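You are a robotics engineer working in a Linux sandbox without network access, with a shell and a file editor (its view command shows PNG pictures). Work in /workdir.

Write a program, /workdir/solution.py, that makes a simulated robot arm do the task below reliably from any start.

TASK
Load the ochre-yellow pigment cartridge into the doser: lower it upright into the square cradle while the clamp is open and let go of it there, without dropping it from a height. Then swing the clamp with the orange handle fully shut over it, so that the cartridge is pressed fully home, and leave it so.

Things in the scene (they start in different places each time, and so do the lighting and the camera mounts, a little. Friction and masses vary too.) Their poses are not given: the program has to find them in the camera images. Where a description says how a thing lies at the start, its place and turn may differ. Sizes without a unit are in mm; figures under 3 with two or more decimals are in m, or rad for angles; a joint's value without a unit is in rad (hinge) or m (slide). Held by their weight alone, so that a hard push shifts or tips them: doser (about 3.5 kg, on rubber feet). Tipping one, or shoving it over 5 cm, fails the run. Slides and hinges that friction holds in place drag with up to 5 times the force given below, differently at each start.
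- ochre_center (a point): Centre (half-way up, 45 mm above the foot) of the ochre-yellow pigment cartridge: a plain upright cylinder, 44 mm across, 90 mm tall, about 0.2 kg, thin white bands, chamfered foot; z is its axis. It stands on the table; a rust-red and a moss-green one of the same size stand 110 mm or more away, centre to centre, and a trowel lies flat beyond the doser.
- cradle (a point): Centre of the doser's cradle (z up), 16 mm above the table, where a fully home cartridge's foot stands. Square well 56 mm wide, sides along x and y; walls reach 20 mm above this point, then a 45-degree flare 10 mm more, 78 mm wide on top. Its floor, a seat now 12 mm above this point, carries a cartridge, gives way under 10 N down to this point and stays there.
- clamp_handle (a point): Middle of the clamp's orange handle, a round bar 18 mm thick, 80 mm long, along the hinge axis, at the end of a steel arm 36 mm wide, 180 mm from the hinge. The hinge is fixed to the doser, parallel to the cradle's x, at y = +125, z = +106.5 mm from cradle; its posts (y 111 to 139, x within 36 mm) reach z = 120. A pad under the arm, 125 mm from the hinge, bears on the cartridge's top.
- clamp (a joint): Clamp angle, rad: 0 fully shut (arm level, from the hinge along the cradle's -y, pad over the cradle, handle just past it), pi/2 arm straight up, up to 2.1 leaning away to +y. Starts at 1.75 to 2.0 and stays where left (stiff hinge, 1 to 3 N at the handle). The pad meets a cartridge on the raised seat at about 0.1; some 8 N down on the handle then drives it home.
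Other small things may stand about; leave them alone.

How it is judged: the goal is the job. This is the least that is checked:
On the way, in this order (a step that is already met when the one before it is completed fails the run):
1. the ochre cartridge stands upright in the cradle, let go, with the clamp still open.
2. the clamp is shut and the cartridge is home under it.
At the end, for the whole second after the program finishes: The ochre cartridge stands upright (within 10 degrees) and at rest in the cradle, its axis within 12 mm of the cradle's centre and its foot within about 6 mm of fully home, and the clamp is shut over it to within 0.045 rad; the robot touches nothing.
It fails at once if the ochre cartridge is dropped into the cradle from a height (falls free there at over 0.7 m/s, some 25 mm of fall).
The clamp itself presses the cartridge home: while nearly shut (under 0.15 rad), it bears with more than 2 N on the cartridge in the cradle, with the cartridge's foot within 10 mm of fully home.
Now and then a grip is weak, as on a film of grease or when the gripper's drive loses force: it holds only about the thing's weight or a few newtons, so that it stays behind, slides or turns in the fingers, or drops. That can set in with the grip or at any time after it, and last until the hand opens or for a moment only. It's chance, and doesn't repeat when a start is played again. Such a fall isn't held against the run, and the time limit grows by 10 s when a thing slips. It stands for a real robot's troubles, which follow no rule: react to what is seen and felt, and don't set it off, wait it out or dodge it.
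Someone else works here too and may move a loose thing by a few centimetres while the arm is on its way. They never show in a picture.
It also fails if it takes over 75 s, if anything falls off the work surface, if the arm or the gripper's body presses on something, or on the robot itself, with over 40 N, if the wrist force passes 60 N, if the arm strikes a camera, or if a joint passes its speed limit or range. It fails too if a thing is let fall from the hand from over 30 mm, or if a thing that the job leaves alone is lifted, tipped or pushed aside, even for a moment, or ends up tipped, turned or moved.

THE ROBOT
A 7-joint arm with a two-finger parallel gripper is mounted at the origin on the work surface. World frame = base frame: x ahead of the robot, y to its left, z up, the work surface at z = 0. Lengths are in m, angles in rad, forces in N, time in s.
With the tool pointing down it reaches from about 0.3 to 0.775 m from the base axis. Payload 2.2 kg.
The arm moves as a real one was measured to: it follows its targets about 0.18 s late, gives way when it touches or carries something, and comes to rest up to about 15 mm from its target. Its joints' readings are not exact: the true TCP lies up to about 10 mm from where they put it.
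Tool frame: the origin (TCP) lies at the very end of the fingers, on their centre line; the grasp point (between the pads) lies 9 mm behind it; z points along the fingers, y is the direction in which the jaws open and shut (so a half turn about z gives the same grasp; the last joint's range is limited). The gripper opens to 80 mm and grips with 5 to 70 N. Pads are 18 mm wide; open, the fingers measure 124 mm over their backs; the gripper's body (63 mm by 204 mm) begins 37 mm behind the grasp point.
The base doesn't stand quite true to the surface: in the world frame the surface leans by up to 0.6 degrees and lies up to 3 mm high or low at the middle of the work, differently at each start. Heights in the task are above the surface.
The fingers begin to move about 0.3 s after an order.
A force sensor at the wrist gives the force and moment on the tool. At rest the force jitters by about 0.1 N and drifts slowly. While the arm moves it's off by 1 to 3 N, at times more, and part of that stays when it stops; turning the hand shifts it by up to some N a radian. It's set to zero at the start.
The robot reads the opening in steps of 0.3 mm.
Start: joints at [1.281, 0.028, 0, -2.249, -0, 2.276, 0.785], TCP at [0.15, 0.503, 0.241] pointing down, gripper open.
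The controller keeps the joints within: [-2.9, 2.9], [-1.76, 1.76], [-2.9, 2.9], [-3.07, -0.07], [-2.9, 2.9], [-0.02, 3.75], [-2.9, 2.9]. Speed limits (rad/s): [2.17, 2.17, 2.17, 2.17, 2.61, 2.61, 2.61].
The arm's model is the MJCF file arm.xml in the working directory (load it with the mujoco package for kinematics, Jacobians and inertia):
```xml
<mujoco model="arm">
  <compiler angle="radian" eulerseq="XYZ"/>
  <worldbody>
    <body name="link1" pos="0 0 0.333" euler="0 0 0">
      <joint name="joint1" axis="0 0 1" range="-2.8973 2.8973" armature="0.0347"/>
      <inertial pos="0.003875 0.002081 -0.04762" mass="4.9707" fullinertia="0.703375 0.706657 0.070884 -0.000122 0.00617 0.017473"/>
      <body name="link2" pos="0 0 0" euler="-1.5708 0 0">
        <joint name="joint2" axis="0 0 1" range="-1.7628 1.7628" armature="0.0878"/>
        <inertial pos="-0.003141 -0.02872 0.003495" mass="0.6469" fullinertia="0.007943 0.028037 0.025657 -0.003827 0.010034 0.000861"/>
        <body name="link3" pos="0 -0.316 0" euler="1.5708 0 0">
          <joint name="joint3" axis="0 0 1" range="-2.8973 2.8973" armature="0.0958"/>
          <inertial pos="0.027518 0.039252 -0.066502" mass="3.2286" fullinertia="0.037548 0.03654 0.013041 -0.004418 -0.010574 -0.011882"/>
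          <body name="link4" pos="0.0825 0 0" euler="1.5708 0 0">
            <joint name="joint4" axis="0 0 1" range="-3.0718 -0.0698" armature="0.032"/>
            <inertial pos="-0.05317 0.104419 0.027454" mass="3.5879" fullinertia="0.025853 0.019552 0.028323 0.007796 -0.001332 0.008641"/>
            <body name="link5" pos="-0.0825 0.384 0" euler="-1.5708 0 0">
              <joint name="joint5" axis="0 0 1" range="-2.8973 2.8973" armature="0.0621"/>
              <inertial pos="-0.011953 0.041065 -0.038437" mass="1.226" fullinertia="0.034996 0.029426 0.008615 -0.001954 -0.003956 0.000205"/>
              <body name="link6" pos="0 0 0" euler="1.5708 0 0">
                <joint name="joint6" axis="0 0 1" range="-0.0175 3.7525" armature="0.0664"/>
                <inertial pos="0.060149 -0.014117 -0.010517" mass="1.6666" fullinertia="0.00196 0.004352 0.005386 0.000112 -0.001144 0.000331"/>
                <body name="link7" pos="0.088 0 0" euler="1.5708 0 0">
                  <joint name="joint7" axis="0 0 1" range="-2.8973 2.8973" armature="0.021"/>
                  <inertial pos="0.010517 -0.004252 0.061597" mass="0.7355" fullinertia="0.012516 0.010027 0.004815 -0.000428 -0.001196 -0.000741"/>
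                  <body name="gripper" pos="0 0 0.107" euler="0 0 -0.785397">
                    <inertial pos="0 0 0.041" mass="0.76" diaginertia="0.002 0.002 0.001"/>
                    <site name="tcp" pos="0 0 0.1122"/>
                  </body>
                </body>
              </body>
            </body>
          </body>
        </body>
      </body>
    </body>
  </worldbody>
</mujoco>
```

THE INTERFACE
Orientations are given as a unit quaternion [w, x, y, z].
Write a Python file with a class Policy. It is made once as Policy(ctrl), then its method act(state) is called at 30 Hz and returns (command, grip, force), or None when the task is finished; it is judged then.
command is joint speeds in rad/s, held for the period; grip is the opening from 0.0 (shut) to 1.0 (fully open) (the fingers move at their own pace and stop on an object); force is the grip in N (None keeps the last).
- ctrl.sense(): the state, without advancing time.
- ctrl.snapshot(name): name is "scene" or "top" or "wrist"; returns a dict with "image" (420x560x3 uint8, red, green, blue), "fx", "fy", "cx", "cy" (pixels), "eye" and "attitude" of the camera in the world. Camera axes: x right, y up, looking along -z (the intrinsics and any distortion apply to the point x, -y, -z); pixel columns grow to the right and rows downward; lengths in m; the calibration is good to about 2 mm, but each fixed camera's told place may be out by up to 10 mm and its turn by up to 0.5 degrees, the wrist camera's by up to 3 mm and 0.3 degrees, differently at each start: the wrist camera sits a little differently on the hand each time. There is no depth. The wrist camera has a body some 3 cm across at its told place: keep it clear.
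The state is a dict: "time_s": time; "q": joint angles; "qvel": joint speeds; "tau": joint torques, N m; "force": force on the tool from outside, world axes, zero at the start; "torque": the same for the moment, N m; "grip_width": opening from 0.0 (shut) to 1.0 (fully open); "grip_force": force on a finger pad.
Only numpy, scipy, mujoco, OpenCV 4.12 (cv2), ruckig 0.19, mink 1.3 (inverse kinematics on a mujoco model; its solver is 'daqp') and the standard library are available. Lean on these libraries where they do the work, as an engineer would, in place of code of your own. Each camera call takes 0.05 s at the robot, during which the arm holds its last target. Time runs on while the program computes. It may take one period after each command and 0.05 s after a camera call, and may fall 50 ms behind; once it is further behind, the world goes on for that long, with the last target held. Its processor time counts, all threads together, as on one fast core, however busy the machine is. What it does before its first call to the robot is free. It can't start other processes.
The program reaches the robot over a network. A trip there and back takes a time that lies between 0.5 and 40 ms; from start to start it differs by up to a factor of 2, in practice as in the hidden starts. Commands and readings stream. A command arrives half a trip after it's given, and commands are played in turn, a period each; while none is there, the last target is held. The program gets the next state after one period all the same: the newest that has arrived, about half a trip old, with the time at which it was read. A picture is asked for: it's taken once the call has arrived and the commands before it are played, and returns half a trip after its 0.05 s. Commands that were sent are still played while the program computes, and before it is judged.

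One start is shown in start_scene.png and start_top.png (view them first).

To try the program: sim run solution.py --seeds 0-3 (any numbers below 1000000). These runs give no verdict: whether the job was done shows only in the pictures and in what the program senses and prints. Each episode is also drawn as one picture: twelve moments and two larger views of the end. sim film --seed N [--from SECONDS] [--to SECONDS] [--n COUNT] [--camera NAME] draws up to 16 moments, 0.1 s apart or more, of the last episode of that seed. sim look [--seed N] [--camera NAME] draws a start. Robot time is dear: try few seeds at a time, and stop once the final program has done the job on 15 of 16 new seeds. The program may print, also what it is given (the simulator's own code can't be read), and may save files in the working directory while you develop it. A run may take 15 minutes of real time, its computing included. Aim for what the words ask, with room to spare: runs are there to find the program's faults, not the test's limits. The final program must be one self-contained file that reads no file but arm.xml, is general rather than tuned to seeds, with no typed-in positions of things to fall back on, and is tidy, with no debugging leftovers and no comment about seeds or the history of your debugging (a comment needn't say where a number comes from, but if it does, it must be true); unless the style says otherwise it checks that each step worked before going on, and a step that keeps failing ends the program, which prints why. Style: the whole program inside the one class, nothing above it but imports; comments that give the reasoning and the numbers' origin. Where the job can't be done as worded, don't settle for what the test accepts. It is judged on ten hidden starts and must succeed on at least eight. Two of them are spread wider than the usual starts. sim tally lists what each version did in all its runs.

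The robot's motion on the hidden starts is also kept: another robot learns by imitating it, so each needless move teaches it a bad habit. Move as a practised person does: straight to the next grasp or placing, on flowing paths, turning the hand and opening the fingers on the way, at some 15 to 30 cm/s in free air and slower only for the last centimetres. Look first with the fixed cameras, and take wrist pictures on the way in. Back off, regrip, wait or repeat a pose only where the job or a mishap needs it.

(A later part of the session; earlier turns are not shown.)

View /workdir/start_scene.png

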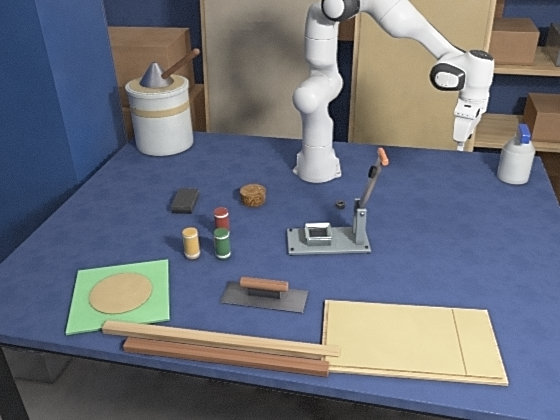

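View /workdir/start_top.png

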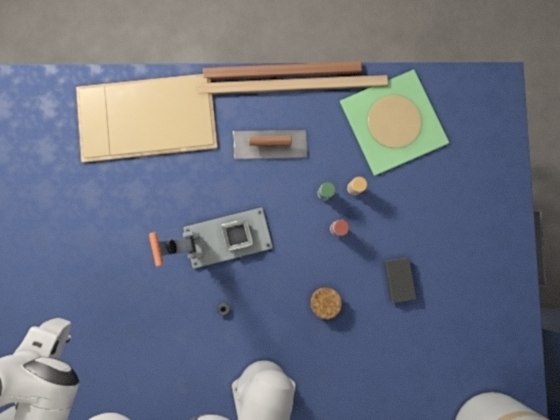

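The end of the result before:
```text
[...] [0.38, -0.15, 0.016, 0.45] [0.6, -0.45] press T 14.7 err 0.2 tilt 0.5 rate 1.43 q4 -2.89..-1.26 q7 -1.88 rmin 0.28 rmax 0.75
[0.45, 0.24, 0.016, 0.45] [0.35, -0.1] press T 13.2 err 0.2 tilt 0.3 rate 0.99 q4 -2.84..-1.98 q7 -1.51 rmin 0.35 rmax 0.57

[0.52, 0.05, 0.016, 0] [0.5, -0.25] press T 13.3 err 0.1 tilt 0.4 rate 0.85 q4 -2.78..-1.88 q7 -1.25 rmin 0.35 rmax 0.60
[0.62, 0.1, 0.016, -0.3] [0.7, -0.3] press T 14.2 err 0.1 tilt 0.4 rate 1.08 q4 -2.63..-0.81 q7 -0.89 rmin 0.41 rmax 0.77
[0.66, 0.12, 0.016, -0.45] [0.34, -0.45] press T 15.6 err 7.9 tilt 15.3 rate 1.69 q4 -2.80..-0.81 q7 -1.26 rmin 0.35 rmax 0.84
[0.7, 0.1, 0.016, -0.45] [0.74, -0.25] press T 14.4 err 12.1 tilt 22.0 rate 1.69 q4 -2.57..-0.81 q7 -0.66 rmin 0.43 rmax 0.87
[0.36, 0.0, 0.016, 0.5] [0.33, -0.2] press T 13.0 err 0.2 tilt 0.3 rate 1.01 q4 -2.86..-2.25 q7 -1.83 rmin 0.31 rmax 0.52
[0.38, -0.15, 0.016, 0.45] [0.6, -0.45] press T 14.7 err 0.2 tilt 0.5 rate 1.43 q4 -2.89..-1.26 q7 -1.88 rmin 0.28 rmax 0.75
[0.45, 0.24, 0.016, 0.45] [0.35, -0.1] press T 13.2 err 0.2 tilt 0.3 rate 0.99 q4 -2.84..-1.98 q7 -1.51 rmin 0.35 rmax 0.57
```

```bash
cd /workdir; sed -n 1,520p solution.py; awk 'length>120{print FILENAME": "NR": "length}' solution.py; wc -l solution.py
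```

```bash
cd /workdir; sed -n 270,400p solution.py
```

```text
import cv2
import mink
import mujoco
import numpy as np
import ruckig
from scipy.interpolate import BSpline
from scipy.optimize import least_squares
from scipy.spatial.transform import Rotation


class Policy:
    """Loads the ochre cartridge into the doser's cradle and shuts the clamp on it.

    The top camera gives rough places, and wrist pictures taken on the way refine them. The wrist
    camera's pose comes from the same joint readings as the TCP's, so close to a thing their
    error cancels. The clamp's handle is pushed with the shut fingertips, not gripped: that
    forgives an imperfect arc. The job is one generator that yields a command per period.

    A hand pose is (x, y, z, yaw, lean): yaw is the heading of the tool's x axis (the camera's
    side), and lean tips the wrist towards that side, about the axis of the jaws.
    A doser pose is (x, y, z, yaw) of the cradle. Lengths are in m, forces in N.
    """

    DT = 1 / 30
    UP = np.array([0.0, 0.0, 1.0])
    FACETS = 24

    # Sizes from the task.
    RADIUS, LENGTH = 0.022, 0.090
    CRADLE_Z, SEAT, RIM = 0.016, 0.012, 0.030
    HINGE = np.array([0.0, 0.125, 0.1065])
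    LEVER, BAR_RADIUS, BAR_LENGTH = 0.180, 0.009, 0.080
    OPENING, PAD_BACK = 0.080, 0.009
    # The task's reach, widened for camera error and for things that have rolled.
    REACH = (0.27, 0.82)

    # Measured in wrist pictures: the doser's base plate in the cradle's frame, the cartridge's
    # outline as (radius, height above its centre), and the heights of its two white bands.
    PLATE = np.array([[x, y, z] for x in (-0.065, 0.065) for y in (-0.095, 0.155) for z in (-0.014, -0.006)])
    PROFILE = [(0.018, -0.045), (0.022, -0.041), (0.022, 0.043), (0.020, 0.045)]
    BANDS = [(-0.036, -0.0275), (0.0335, 0.039)]
    # The wrist camera's told place and axes (columns, rows, depth) in the tool's frame.
    CAMERA_EYE = np.array([0.0772, -0.0145, -0.0922])
    CAMERA_AXES = np.array([[-0.0009, -0.9337, -0.358], [1.0, -0.001, 0.0], [-0.0004, -0.358, 0.9337]])
    # Ranges of OpenCV's hue, saturation and value. Pale wood has the ochre's hue, but a saturation
    # of 65 to 82 against its 105. "sheen" takes in the cartridge's paler, grazing edges too.
    COLOURS = {"ochre": ((16, 86, 70), (24, 150, 255)), "sheen": ((14, 55, 35), (26, 170, 255)),
               "orange": ((4, 55, 100), (14, 180, 255)), "red": ((-8, 70, 40), (6, 200, 215)),
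               "green": ((45, 38, 40), (92, 200, 175)), "grey": ((0, 0, 0), (180, 45, 255)),
               "table": ((100, 50, 20), (125, 255, 255))}

    # Points on the open fingers, the gripper's body, the camera and the wrist, in the tool's frame.
    HAND = np.array([[x, s * y, z] for x in (-0.01, 0.01) for s in (-1, 1)
                     for y, z in ((0.042, 0), (0.052, 0), (0.062, -0.035))]
                    + [[x, y, z] for x in (-0.032, 0, 0.032) for y in np.linspace(-0.102, 0.102, 9)
                       for z in (-0.046, -0.08, -0.112)]
                    + [[x, y, z] for x in (0.06, 0.094) for y in (-0.032, 0.003) for z in (-0.075, -0.11)]
                    + [[0.06 * np.cos(a), 0.06 * np.sin(a), z] for a in np.arange(8) * np.pi / 4
                       for z in (-0.15, -0.2, -0.25)])

    # Pads 20 mm below the top leave 17 mm between the gripper's body and the cartridges' tops.
    GRASP_DEPTH = 0.020
    # Twenty times the cartridge's weight, so that it neither slides nor swings.
    GRIP_FORCE = 40.0
    CRUISE = 0.27
    # Turns of the hand to try, smallest first, when a neighbour is in the open fingers' way.
    DODGES = sorted(0.25 * np.arange(-5, 6), key=abs)
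    # Along a path a radian of yaw counts as 0.2 m, and one of lean, which swings the arm, as 0.3 m.
    METRIC = np.array([1, 1, 1, 0.2, 0.3])
    # From free-air logs: the arm's lag, and the target offset that friction takes up in a joint
    # (the third and fifth hardly moved there, and are given like values).
    LAG = 0.22
    STICTION = np.array([0.007, 0.012, 0.007, 0.012, 0.012, 0.018, 0.022])

    def __init__(self, ctrl):
        self.ctrl = ctrl
        cv2.setNumThreads(1)
        self.model = mujoco.MjModel.from_xml_path("arm.xml")
        self.data = mujoco.MjData(self.model)
        self.ik = mink.Configuration(self.model)
        # The elbow is straight, and singular, at -0.47 rad. It is held short of that, and beyond
        # the reach that this leaves, the hand tilts rather than misses its place.
        self.model.jnt_range[3, 1] = -0.75
        self.reach_task = mink.FrameTask("tcp", "site", position_cost=1.0, orientation_cost=0.08)
        # The spare joint is spent on keeping the elbow upright.
        self.elbow_task = mink.PostureTask(self.model, cost=[0, 0, 0.008, 0, 0, 0, 0])
        self.elbow_task.set_target(np.zeros(7))
        self.limits = [mink.ConfigurationLimit(self.model, min_distance_from_limits=0.06),
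                       mink.VelocityLimit(self.model, {f"joint{i}": 1.6 for i in range(1, 8)})]
        self.trim = np.zeros(6)
        self.rates = np.zeros(7)
        self.breakaway = np.zeros(7)
        self.touching = False
        self.grip = 1.0
        self.job = self.do_job()

    def act(self, state):
        self.state = state
        self.data.qpos[:] = state["q"]
        mujoco.mj_kinematics(self.model, self.data)
        self.tcp = self.data.site_xpos[0].copy()
        self.tool = self.data.site_xmat[0].reshape(3, 3).copy()
        self.width = state["grip_width"] * self.OPENING
        self.force = np.array(state["force"])
        try:
            return next(self.job, None)
        except RuntimeError as why:
            self.report(f"giving up: {why}")
            return None

    def report(self, text):
        print(f"{self.state['time_s']:.1f} s: {text}")

    # ------------------------------------------------------------------ the job

    def do_job(self):
        self.ik.update(self.state["q"])
        self.pose = np.r_[self.tcp, np.arctan2(self.tool[1, 0], self.tool[0, 0]), 0]
        self.lagged = self.pose.copy()
        self.survey()
        for _ in range(6):
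            seen_seated = self.seated()
            loaded = seen_seated or ((yield from self.pick()) and (yield from self.place()))
            if loaded and (yield from self.swing(check_load=not seen_seated)):
                break
            yield from self.take_stock()
        else:
            raise RuntimeError("the cartridge wouldn't go into the cradle")
        for _ in range(3):
            if (yield from self.press()):
                self.report("the cartridge is home and the clamp is shut")
                return
            self.report("the clamp isn't shut yet")
            yield from self.swing(check_load=False)
        raise RuntimeError("the clamp wouldn't shut")

    def pick(self):
        """Goes to the cartridge and grips it; returns whether it is between the fingers."""
        goal = self.plan_grasp()
        # The last stretch is straight down; from close by it starts at the hand's own height.
        above = self.raised(goal, np.clip(np.linalg.norm((goal - self.pose)[:3]), 0.07, 0.15))
        corners = self.past_clamp(goal) + [above]
        if goal[4]:
            # A large turn is made high up and allowed to settle.
            yield from self.go(corners)
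            corners = []
        # Heights at which to look again: early to steer, late in case it has been moved.
        looks, seen, calm = [0.19, 0.11, 0.07], False, self.force
        for left in self.glide(corners + [self.raised(goal, 0.03), goal]):
            yield self.command()
            miss = self.tcp - (goal + self.shift)[:3]
            ahead, aside = miss[2], np.linalg.norm(miss[:2])
            if looks and ahead < looks[0] and aside < 0.1:
                looks = [distance for distance in looks if distance < ahead]
                shot = self.picture("wrist")
                if self.look_at_cartridge(shot):
                    seen = True
                    if looks:
                        self.look_at_others(shot)
                    self.shift = self.plan_grasp(like=goal) - goal
                    # Hemmed in even so, the fingers give up 8 mm a side of their 18 mm to spare.
                    self.grip = 1.0 if self.clearance(goal + self.shift) > 0.005 else 0.8
                elif not looks and not seen:
                    self.report("the cartridge is no longer where it was")
                    return False
            # The fingers come down beside the cartridge only once they are lined up with it.
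            askew = abs(goal[3] + self.shift[3] - self.lagged[3])
            waiting = left < 0.06 and ahead > 0.03 and (aside > 0.01 or askew > 0.15)
            self.pace = 0 if waiting else self.easing(left - 0.025, 0.06)
            if ahead > 0.045:
                calm = self.force
            elif np.linalg.norm(self.force - calm) > 8:
                self.report("the fingers met something on the way down")
                return False
            # The fingers need 0.65 s to reach the cartridge, by when the arm has arrived.
            if left < 0.015 and not waiting:
                self.grip = 0.0
        if not (yield from self.hold(1.0, self.firm)) and self.holding():
            self.report("the grip is weak; gripping afresh")
            yield from self.let_go()
            self.grip = 0.0
            yield from self.hold(1.2, self.firm)
        if not self.holding():
            self.report("the grip missed the cartridge")
            return False
        # The jaws centre the cartridge between them.
        self.held = ((self.centre - self.tcp) @ self.tool * [1, 0, 1], self.axis @ self.tool * [1, 0, 1])
        return True

    def place(self):
        """Carries the cartridge to the cradle, lowers it until the seat is felt and lets go."""
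        goal = self.plan_placing(self.ik.q, self.pose, self.held)
        if goal is None:
            raise RuntimeError("the cradle can't be reached with this grip")
        # The foot goes straight up to the other cartridges' tops, for they may stand close by,
        # and crosses over some 35 mm above them.
        start = self.pose.copy()
        lift = 0.18 - self.centre[2]
        corners = [self.raised(start, lift - 0.085), self.raised(start, lift), self.raised(goal, 0.1)]
        # Sideways distances to go at which to look: the cradle shows whole, then it is closest.
        looks, lifted = [0.08, 0.015], False
        gripped, weak_for = self.held[0], 0
        for _ in range(3):
            calm = self.force
            # The path ends 10 mm too low, so that touch ends it and not the camera's idea of height.
            for left in self.glide(corners + [self.raised(goal, 0.03), self.raised(goal, -0.01)]):
                yield self.command()
                if not self.holding():
                    self.report("the cartridge slipped from the fingers")
                    return False
                miss = self.tcp - (goal + self.shift)[:3]
                aside = np.linalg.norm(miss[:2])
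                if not lifted and self.tcp[2] > start[2] + 0.025:
                    lifted = True
                    self.look_in_hand(self.picture("wrist"))
                    self.shift = self.aim_at_seat(goal) - goal
                elif lifted and looks and aside < looks[0]:
                    looks = [distance for distance in looks if distance < aside]
                    shot = self.picture("wrist")
                    self.look_at_doser(shot)
                    self.look_in_hand(shot)
                    self.shift = self.aim_at_seat(goal) - goal
                # A grip that gives way over the pick-up place is renewed there; further on,
                # the cradle is the nearest safe place to set the cartridge down.
                weak_for = 0 if self.firm() else weak_for + self.DT
                failing = weak_for > 0.2 or np.linalg.norm(self.held[0] - gripped) > 0.01
                if failing and np.linalg.norm((self.tcp - start[:3])[:2]) < 0.04 < aside:
                    self.report("the cartridge is slipping; setting it down again")
                    yield from self.set_down(start)
                    return False
                # The flare takes a foot that is 17 mm off: stay above the rim until well within that.
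                waiting = left < 0.05 and miss[2] > self.RIM - self.SEAT and aside > 0.01
                self.pace = 0 if waiting else self.easing(left - 0.04, 0.045)
                # 3.5 N takes the cartridge's 2 N of weight and stays far below the seat's 10 N.
                if left > 0.055 or miss[2] > 0.04:
                    calm = self.force
                elif self.force[2] - calm[2] > 3.5:
                    break
            else:
                yield from self.hold(0.4, lambda: self.force[2] - calm[2] > 3.5)
            self.stay_here()
            if self.tcp[2] - self.aim_at_seat(goal)[2] < 0.006:
                break
            # Stopped early: either on the rim, or the cartridge has slid down in the fingers.
            shot = self.picture("wrist")
            self.look_at_doser(shot)
            self.look_in_hand(shot)
            goal = self.aim_at_seat(goal)
            miss = self.tcp - goal[:3]
            if np.linalg.norm(miss[:2]) < 0.005 and miss[2] < 0.012:
                break
            self.report("the foot met the cradle's rim")
            corners, looks = [self.raised(self.pose, 0.025)], []
        else:
            raise RuntimeError("the cartridge keeps catching on the cradle's rim")
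        yield from self.let_go()
        # A hand that leans must first be set straight, which taking stock does.
        return abs(goal[4]) < 0.3

    def set_down(self, pose):
        """Takes the cartridge back to where it was gripped, stopping early if its foot lands first."""
        self.stay_here()
        yield from self.hold(self.LAG)
        self.stay_here()
        calm = self.force
        for _ in self.glide([np.r_[pose[:2], self.pose[2], pose[3:]], self.raised(pose, 0.02), pose]):
            self.pace = 0.08
            yield self.command()
            if self.force[2] - calm[2] > 6:
                self.stay_here()
                break
        else:
            yield from self.hold(self.LAG)
        yield from self.let_go()

    def let_go(self):
        self.grip, self.touching = 1.0, True
        if not (yield from self.hold(1.5, lambda: self.width > 2 * self.RADIUS + 0.01)):
            raise RuntimeError("the fingers don't open")
        self.touching = False

    def swing(self, check_load):
        """Goes over the handle and pushes it round until the pad is about to meet the cartridge.

        With check_load it looks on the way up whether the cartridge stands in the cradle, and returns
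        False if it doesn't.
        """
        at = lambda point: np.r_[self.on_doser(point), self.hand_yaw(), 0]
        angle = self.clamp
        start = self.fingertip_at(angle)
        # The run-up lies 30 mm behind the handle, and a little high so that the first touch bears
        # down on the doser rather than lifting it.
        run_up = start + [0, 0.03 * np.sin(angle), max(0.03 * np.cos(angle), 0.011)]
        here = self.in_doser(self.pose[:3])
        top = max(start[2] + 0.055, here[2])
        arc = [self.fingertip_at(a) for a in np.linspace(angle, 0.06, 14)]
        corners = [self.raised(self.pose, min(0.08, top - here[2])), at([0, min(here[1] + 0.04, run_up[1]), top]),
                   at([0, run_up[1], top]), at(run_up)] + [at(point) for point in arc]
        arc_length = np.linalg.norm(np.diff(arc, axis=0), axis=1).sum()
        for left in self.glide(corners):
            yield self.command()
            # From 40 mm above its top, the cartridge and the plate's near edge are both in view.
            if check_load and self.in_doser(self.tcp)[2] > self.SEAT + self.LENGTH + 0.04:
                check_load = False
                shot = self.picture("wrist")
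                self.look_at_doser(shot)
                self.centre, self.axis = self.on_doser([0, 0, self.SEAT + self.LENGTH / 2]), self.UP
                if not (self.look_at_cartridge(shot) and self.seated()):
                    self.report("the cartridge doesn't stand in the cradle")
                    return False
                self.grip = 0.0
            self.touching = left < arc_length + 0.01
            self.pace = min(self.easing(left - arc_length - 0.05, 0.13) if left > arc_length - 0.03 else 0.17,
                            self.easing(left - 0.005, 0.05))
            # The stiffest hinge drags with 15 N.
            if np.linalg.norm(self.force) > 30:
                raise RuntimeError("the clamp is blocked")
        return True

    def press(self):
        """Presses the handle down to its stop and withdraws; returns whether the clamp is shut."""
        shut_z = self.on_doser(self.fingertip_at(0))[2]
        heights, stopped = [], False
        # The arm is a spring of about 0.7 N/mm, so sinking the target ramps the force up.
        for _ in range(round(3.5 / self.DT)):
            self.pose[2] -= 0.04 * self.DT
            # Giving way sideways keeps the press from shoving the doser.
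            self.pose[:2] += 0.002 * self.DT * self.force[:2]
            yield self.command()
            heights.append(self.tcp[2])
            # The seat travels 15 mm at the handle, so a standstill of 0.25 s (some 6 N more) in the
            # last 7 mm is the stop. 45 N covers the stiffest seat and is clear of the wrist's 60.
            still = len(heights) > 8 and heights[-9] - heights[-1] < 0.0008
            stopped = still and self.tcp[2] < shut_z + 0.007 and self.force[2] > 14
            if stopped or self.force[2] > 45 or self.tcp[2] < shut_z - 0.015:
                break
        for _ in self.glide([np.r_[self.tcp + 0.06 * self.UP, self.pose[3:]]]):
            yield self.command()
        self.touching = False
        yield from self.hold(0.6, lambda: self.tcp[2] > self.pose[2] - 0.01)
        for name in ("wrist", "scene"):
            angle = self.find_handle(self.picture(name), np.arange(-0.06, 2.1, 0.02))
            if angle is not None:
                self.clamp = max(angle, 0.12)
                # Touch is the finer measure; the picture rules out a handle left behind or sprung back.
                return stopped and angle < 0.045
        raise RuntimeError("the clamp's handle isn't to be seen")

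    def take_stock(self):
        """After a mishap: draws the hand back, straightens it and finds the cartridge again."""
        self.stay_here()
        self.grip, self.touching = 1.0, False
        if self.holding():
            yield from self.let_go()
        # The hand turns only once its fingers are above the cartridges.
        clear = np.r_[self.pose[:2], max(self.pose[2] + 0.02, 0.18), self.pose[3:]]
        corners = [self.raised(clear, -0.02), clear, np.r_[clear[:3], self.hand_yaw(), 0]]
        for _ in range(5):
            yield from self.go(corners)
            for name in ("wrist", "top", "scene"):
                shot = self.picture(name)
                found = self.find_cartridge(shot)
                if found:
                    break
            else:
                # A wider view, with the arm out of the top camera's way.
                corners = [np.r_[0.9 * self.pose[:2], 0.36, self.pose[3:]]]
                continue
            before, (self.centre, self.axis) = self.centre, found
            if name == "wrist":
                self.look_at_doser(shot)
                self.look_at_others(shot)
            standing = self.axis[2] > 0.95
            if name == "wrist" and standing:
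                return
            # A fallen cartridge must lie still, and be seen from close by to tell foot from top.
            if name == "wrist" and np.linalg.norm(self.centre - before) < 0.005:
                self.report("the cartridge has fallen over")
                return
            view = np.r_[self.centre[:2], 0.15, self.hand_yaw(), 0]
            view[:2] -= 0.02 * self.attitude(view)[:2, 0]
            while self.clearance(view) < 0.015 and view[2] < 0.36:
                view[2] += 0.03
            corners = self.past_clamp(view) + [np.r_[view[:2], max(view[2], self.pose[2]), view[3:]], view]
        raise RuntimeError("the ochre cartridge can't be found")

    def holding(self):
        return abs(self.width - 2 * self.RADIUS) < 0.006

    def firm(self):
        return self.state["grip_force"] > 0.6 * self.GRIP_FORCE

    def seated(self):
        x, y, z = self.in_doser(self.centre)
        return self.axis[2] > np.cos(0.17) and max(abs(x), abs(y)) < 0.012 and z < self.LENGTH / 2 + 0.022

    # ------------------------------------------------------------------ planning

    def hand_yaw(self):
        """Jaws along the hinge keep the gripper's long body clear of the clamp's posts."""
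        return self.doser[3] + np.pi / 2

    def fingertip_at(self, angle):
        """The TCP, in the doser's frame, for pushing the handle at a clamp angle.

        The finger's flank meets the handle from behind (9 mm of bar and 9 mm of half a finger),
        and as the clamp comes down the bar rolls under the tip's edge without sliding.
        """
        back = np.interp(angle, [0, 0.5, 1.0], [0.006, 0.013, 0.018])
        up = np.interp(angle, [0, 0.5, 1.0, 1.4], [0.008, 0.007, -0.001, -0.008])
        return self.handle_at(angle) + [0, back, up]

    def past_clamp(self, goal):
        """Corners for a way that passes the clamp: clear of the robot's base, and over the handle if near it."""
        start, handle = self.pose, self.on_doser(self.handle_at(self.clamp))
        length = np.linalg.norm((goal - start)[:2]) + 1e-9
        share = (handle - start[:3])[:2] @ (goal - start)[:2] / length ** 2
        if not 0 < share < 1:
            return []
        corners = np.array([start + np.clip(share + step / length, 0.03, 0.9) * (goal - start) for step in (-0.2, 0.2)])
        corners[:, :2] *= np.maximum(1, 0.41 / np.linalg.norm(corners[:, :2], axis=1, keepdims=True))
        # Half the gripper's body and half the handle make 142 mm; the rest is for errors.
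        near = np.linalg.norm(np.linspace(*corners)[:, :2] - handle[:2], axis=1).min() < 0.2
        corners[:, 2] = handle[2] + 0.06 if near else max(start[2], 0.22)
        return list(corners)

    def grasp_pose(self, yaw, lean):
        inward = self.attitude([0, 0, 0, yaw, lean])[:, 2]
        pads = self.centre + self.axis * (self.LENGTH / 2 - self.GRASP_DEPTH)
        return np.r_[pads + self.PAD_BACK * inward, yaw, lean]

    def plan_grasp(self, like=None):
        """The hand's pose for gripping the cartridge; `like` is a plan that only needs refreshing."""
        tilt, heading = np.arccos(self.axis[2]), np.arctan2(self.axis[1], self.axis[0])
        if (tilt < 0.3) if like is None else (like[4] == 0):
            # Standing: the yaw needed at the cradle, or the nearest that keeps the fingers clear.
            yaw = self.hand_yaw() if like is None else like[3]
            return next(pose for pose in self.roomiest([self.grasp_pose(yaw + turn, 0) for turn in self.DODGES])
                        if pose[3] == yaw or self.rehearse(self.ik.q, self.pose, pose) is not None)
        if like is not None:
            return self.grasp_pose(like[3] + (heading - like[3] + np.pi / 2) % np.pi - np.pi / 2, like[4])
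        # Fallen: the hand leans over its top end here, and the other way at the cradle, sharing the
        # quarter turn so that neither the gripper's body nor the camera comes down to the table.
        poses = [self.grasp_pose(yaw, side * min(lean, tilt)) for lean in (0.85, 0.7, 0.55, 0.4, 0.2)
                 for side in (-1, 1) for yaw in self.yaws(heading + np.pi * (side < 0))]
        for pose in self.roomiest(poses):
            q = self.rehearse(self.ik.q, self.pose, pose) if self.clearance(pose) > 0 else None
            tool = self.attitude(pose)
            held = ((self.centre - pose[:3]) @ tool, self.axis @ tool)
            if q is not None and self.plan_placing(q, pose, held) is not None:
                return pose
        raise RuntimeError("the fallen cartridge lies where the hand can't get at it")

    def seat_pose(self, yaw, lean, held):
        foot = self.attitude([0, 0, 0, yaw, lean]) @ (held[0] - held[1] * self.LENGTH / 2)
        return np.r_[self.on_doser([0, 0, self.SEAT]) - foot, yaw, lean]

    def plan_placing(self, q, start, held):
        """The hand's pose with the held cartridge upright on the seat, or None if there is none."""
        lean = np.arctan2(-held[1][0], -held[1][2])
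        if abs(lean) < 0.2:
            return self.seat_pose(self.hand_yaw(), 0, held)
        # A leaning wrist must lean away from the clamp.
        away = self.hand_yaw() + np.pi * (lean > 0)
        poses = [self.seat_pose(yaw, lean, held) for turn in (0, 0.5, -0.5, 1.0, -1.0) for yaw in self.yaws(away + turn)]
        return next((pose for pose in self.roomiest(poses)
                     if self.clearance(pose) > 0 and self.rehearse(q, start, pose) is not None), None)

    def aim_at_seat(self, plan):
        """The planned placing, corrected for the latest view of the doser and the cartridge in hand."""
        error = np.arctan2(-self.held[1][0], -self.held[1][2]) - plan[4]
        # The first 3 degrees may be the camera's error, and a cartridge rights itself from them.
        return self.seat_pose(plan[3], plan[4] + np.clip(error - np.clip(error, -0.05, 0.05), -0.2, 0.2), self.held)

    def yaws(self, heading):
        """The two ways of turning the hand to a heading, the shorter first."""
        turn = (heading - self.pose[3] + np.pi) % (2 * np.pi) - np.pi
        return self.pose[3] + turn, self.pose[3] + turn - np.copysign(2 * np.pi, turn)

    def roomiest(self, poses):
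        """Poses by their clearance; those with 12 mm or more keep their order."""
        return sorted(poses, key=lambda pose: -min(self.clearance(pose), 0.012))

    def clearance(self, pose):
        """The hand's least distance from the doser, the other cartridges and the clutter."""
        points = pose[:3] + self.HAND @ self.attitude(pose).T
        local = self.in_doser(points)
        # The plate, the cradle, the posts, and the space that the open clamp may take up.
        boxes = [(self.PLATE[0], self.PLATE[-1]), ([-0.041, -0.041, -0.01], [0.041, 0.041, self.RIM]),
                 ([-0.04, 0.111, -0.01], [0.04, 0.139, 0.12]), ([-0.04, 0.115, 0.1], [0.04, 0.22, 0.295])]
        gaps = [np.maximum(low - local, local - high).max(1) for low, high in boxes]
        # The other cartridges count as 5 mm stouter, for the arm's sway.
        gaps += [np.maximum(np.linalg.norm((points - other)[:, :2], axis=1) - self.RADIUS - 0.005,
                            points[:, 2] - other[2] - self.LENGTH / 2) for _, other in self.others]
        # The clutter was mapped by the top camera, whose error shows in where it saw the doser.
        points = points - (self.doser - self.top_doser)[:3]
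        below = self.project(self.top, points * [1, 1, 0] + 0.02 * self.UP)
        # Unknown clutter is taken to be 50 mm tall. The fingers go where the cartridge is in any case.
        clutter = np.maximum(self.sample(self.free_space, below[None])[0] - 0.003, points[:, 2] - 0.05)
        gaps.append(np.where(self.HAND[:, 2] > -0.04, np.inf, np.minimum(clutter, points[:, 2])))
        return np.min(gaps)

    def rehearse(self, q, start, end):
        """The joints after going from start up, across and down to end, or None if out of range."""
        trial = mink.Configuration(self.model, q)
        for share in np.r_[np.linspace(0, 1, 20), 1, 1, 1]:
            pose = self.raised(start + share * (end - start), 0.1 * np.sin(np.pi * share))
            self.solve(trial, pose[:3], self.attitude(pose), 0.3)
        return trial.q if np.linalg.norm(self.reach_task.compute_error(trial)) < 0.01 else None

    # ------------------------------------------------------------------ motion

    def solve(self, configuration, position, attitude, period):
        self.reach_task.set_target(mink.SE3.from_rotation_and_translation(mink.SO3.from_matrix(attitude), position))
        rates = mink.solve_ik(configuration, [self.reach_task, self.elbow_task], period, "daqp",
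                              damping=2e-5, limits=self.limits)
        configuration.integrate_inplace(rates, period)
        return rates

    def command(self):
solution.py: 465: 121
solution.py: 605: 124
solution.py: 630: 122
solution.py: 714: 134
905 solution.py
```

```text
                self.stay_here()
                break
        else:
            yield from self.hold(self.LAG)
        yield from self.let_go()

    def let_go(self):
        self.grip, self.touching = 1.0, True
        if not (yield from self.hold(1.5, lambda: self.width > 2 * self.RADIUS + 0.01)):
            raise RuntimeError("the fingers don't open")
        self.touching = False

    def swing(self, check_load):
        """Goes over the handle and pushes it round until the pad is about to meet the cartridge.

        With check_load it looks on the way up whether the cartridge stands in the cradle, and returns
        False if it doesn't.
        """
        at = lambda point: np.r_[self.on_doser(point), self.hand_yaw(), 0]
        angle = self.clamp
        start = self.fingertip_at(angle)
        # The run-up lies 30 mm behind the handle, and a little high so that the first touch bears
        # down on the doser rather than lifting it.
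        run_up = start + [0, 0.03 * np.sin(angle), max(0.03 * np.cos(angle), 0.011)]
        here = self.in_doser(self.pose[:3])
        top = max(start[2] + 0.055, here[2])
        arc = [self.fingertip_at(a) for a in np.linspace(angle, 0.06, 14)]
        corners = [self.raised(self.pose, min(0.08, top - here[2])), at([0, min(here[1] + 0.04, run_up[1]), top]),
                   at([0, run_up[1], top]), at(run_up)] + [at(point) for point in arc]
        arc_length = np.linalg.norm(np.diff(arc, axis=0), axis=1).sum()
        for left in self.glide(corners):
            yield self.command()
            # From 40 mm above its top, the cartridge and the plate's near edge are both in view.
            if check_load and self.in_doser(self.tcp)[2] > self.SEAT + self.LENGTH + 0.04:
                check_load = False
                shot = self.picture("wrist")
                self.look_at_doser(shot)
                self.centre, self.axis = self.on_doser([0, 0, self.SEAT + self.LENGTH / 2]), self.UP
                if not (self.look_at_cartridge(shot) and self.seated()):
                    self.report("the cartridge doesn't stand in the cradle")
                    return False
                self.grip = 0.0
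            self.touching = left < arc_length + 0.01
            self.pace = min(self.easing(left - arc_length - 0.05, 0.13) if left > arc_length - 0.03 else 0.17,
                            self.easing(left - 0.005, 0.05))
            # The stiffest hinge drags with 15 N.
            if np.linalg.norm(self.force) > 30:
                raise RuntimeError("the clamp is blocked")
        return True

    def press(self):
        """Presses the handle down to its stop and withdraws; returns whether the clamp is shut."""
        shut_z = self.on_doser(self.fingertip_at(0))[2]
        heights, stopped = [], False
        # The arm is a spring of about 0.7 N/mm, so sinking the target ramps the force up.
        for _ in range(round(3.5 / self.DT)):
            self.pose[2] -= 0.04 * self.DT
            # Giving way sideways keeps the press from shoving the doser.
            self.pose[:2] += 0.002 * self.DT * self.force[:2]
            yield self.command()
            heights.append(self.tcp[2])
            # The seat travels 15 mm at the handle, so a standstill of 0.25 s (some 6 N more) in the
            # last 7 mm is the stop. 45 N covers the stiffest seat and is clear of the wrist's 60.
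            still = len(heights) > 8 and heights[-9] - heights[-1] < 0.0008
            stopped = still and self.tcp[2] < shut_z + 0.007 and self.force[2] > 14
            if stopped or self.force[2] > 45 or self.tcp[2] < shut_z - 0.015:
                break
        for _ in self.glide([np.r_[self.tcp + 0.06 * self.UP, self.pose[3:]]]):
            yield self.command()
        self.touching = False
        yield from self.hold(0.6, lambda: self.tcp[2] > self.pose[2] - 0.01)
        for name in ("wrist", "scene"):
            angle = self.find_handle(self.picture(name), np.arange(-0.06, 2.1, 0.02))
            if angle is not None:
                self.clamp = max(angle, 0.12)
                # Touch is the finer measure; the picture rules out a handle left behind or sprung back.
                return stopped and angle < 0.045
        raise RuntimeError("the clamp's handle isn't to be seen")

    def take_stock(self):
        """After a mishap: draws the hand back, straightens it and finds the cartridge again."""
        self.stay_here()
        self.grip, self.touching = 1.0, False
        if self.holding():
            yield from self.let_go()
        # The hand turns only once its fingers are above the cartridges.
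        clear = np.r_[self.pose[:2], max(self.pose[2] + 0.02, 0.18), self.pose[3:]]
        corners = [self.raised(clear, -0.02), clear, np.r_[clear[:3], self.hand_yaw(), 0]]
        for _ in range(5):
            yield from self.go(corners)
            for name in ("wrist", "top", "scene"):
                shot = self.picture(name)
                found = self.find_cartridge(shot)
                if found:
                    break
            else:
                # A wider view, with the arm out of the top camera's way.
                corners = [np.r_[0.9 * self.pose[:2], 0.36, self.pose[3:]]]
                continue
            before, (self.centre, self.axis) = self.centre, found
            if name == "wrist":
                self.look_at_doser(shot)
                self.look_at_others(shot)
            standing = self.axis[2] > 0.95
            if name == "wrist" and standing:
                return
            # A fallen cartridge must lie still, and be seen from close by to tell foot from top.
            if name == "wrist" and np.linalg.norm(self.centre - before) < 0.005:
                self.report("the cartridge has fallen over")
                return
            view = np.r_[self.centre[:2], 0.15, self.hand_yaw(), 0]
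            view[:2] -= 0.02 * self.attitude(view)[:2, 0]
            while self.clearance(view) < 0.015 and view[2] < 0.36:
                view[2] += 0.03
            corners = self.past_clamp(view) + [np.r_[view[:2], max(view[2], self.pose[2]), view[3:]], view]
        raise RuntimeError("the ochre cartridge can't be found")

    def holding(self):
        return abs(self.width - 2 * self.RADIUS) < 0.006

    def firm(self):
        return self.state["grip_force"] > 0.6 * self.GRIP_FORCE

    def seated(self):
        x, y, z = self.in_doser(self.centre)
        return self.axis[2] > np.cos(0.17) and max(abs(x), abs(y)) < 0.012 and z < self.LENGTH / 2 + 0.022

    # ------------------------------------------------------------------ planning

    def hand_yaw(self):
        """Jaws along the hinge keep the gripper's long body clear of the clamp's posts."""
```

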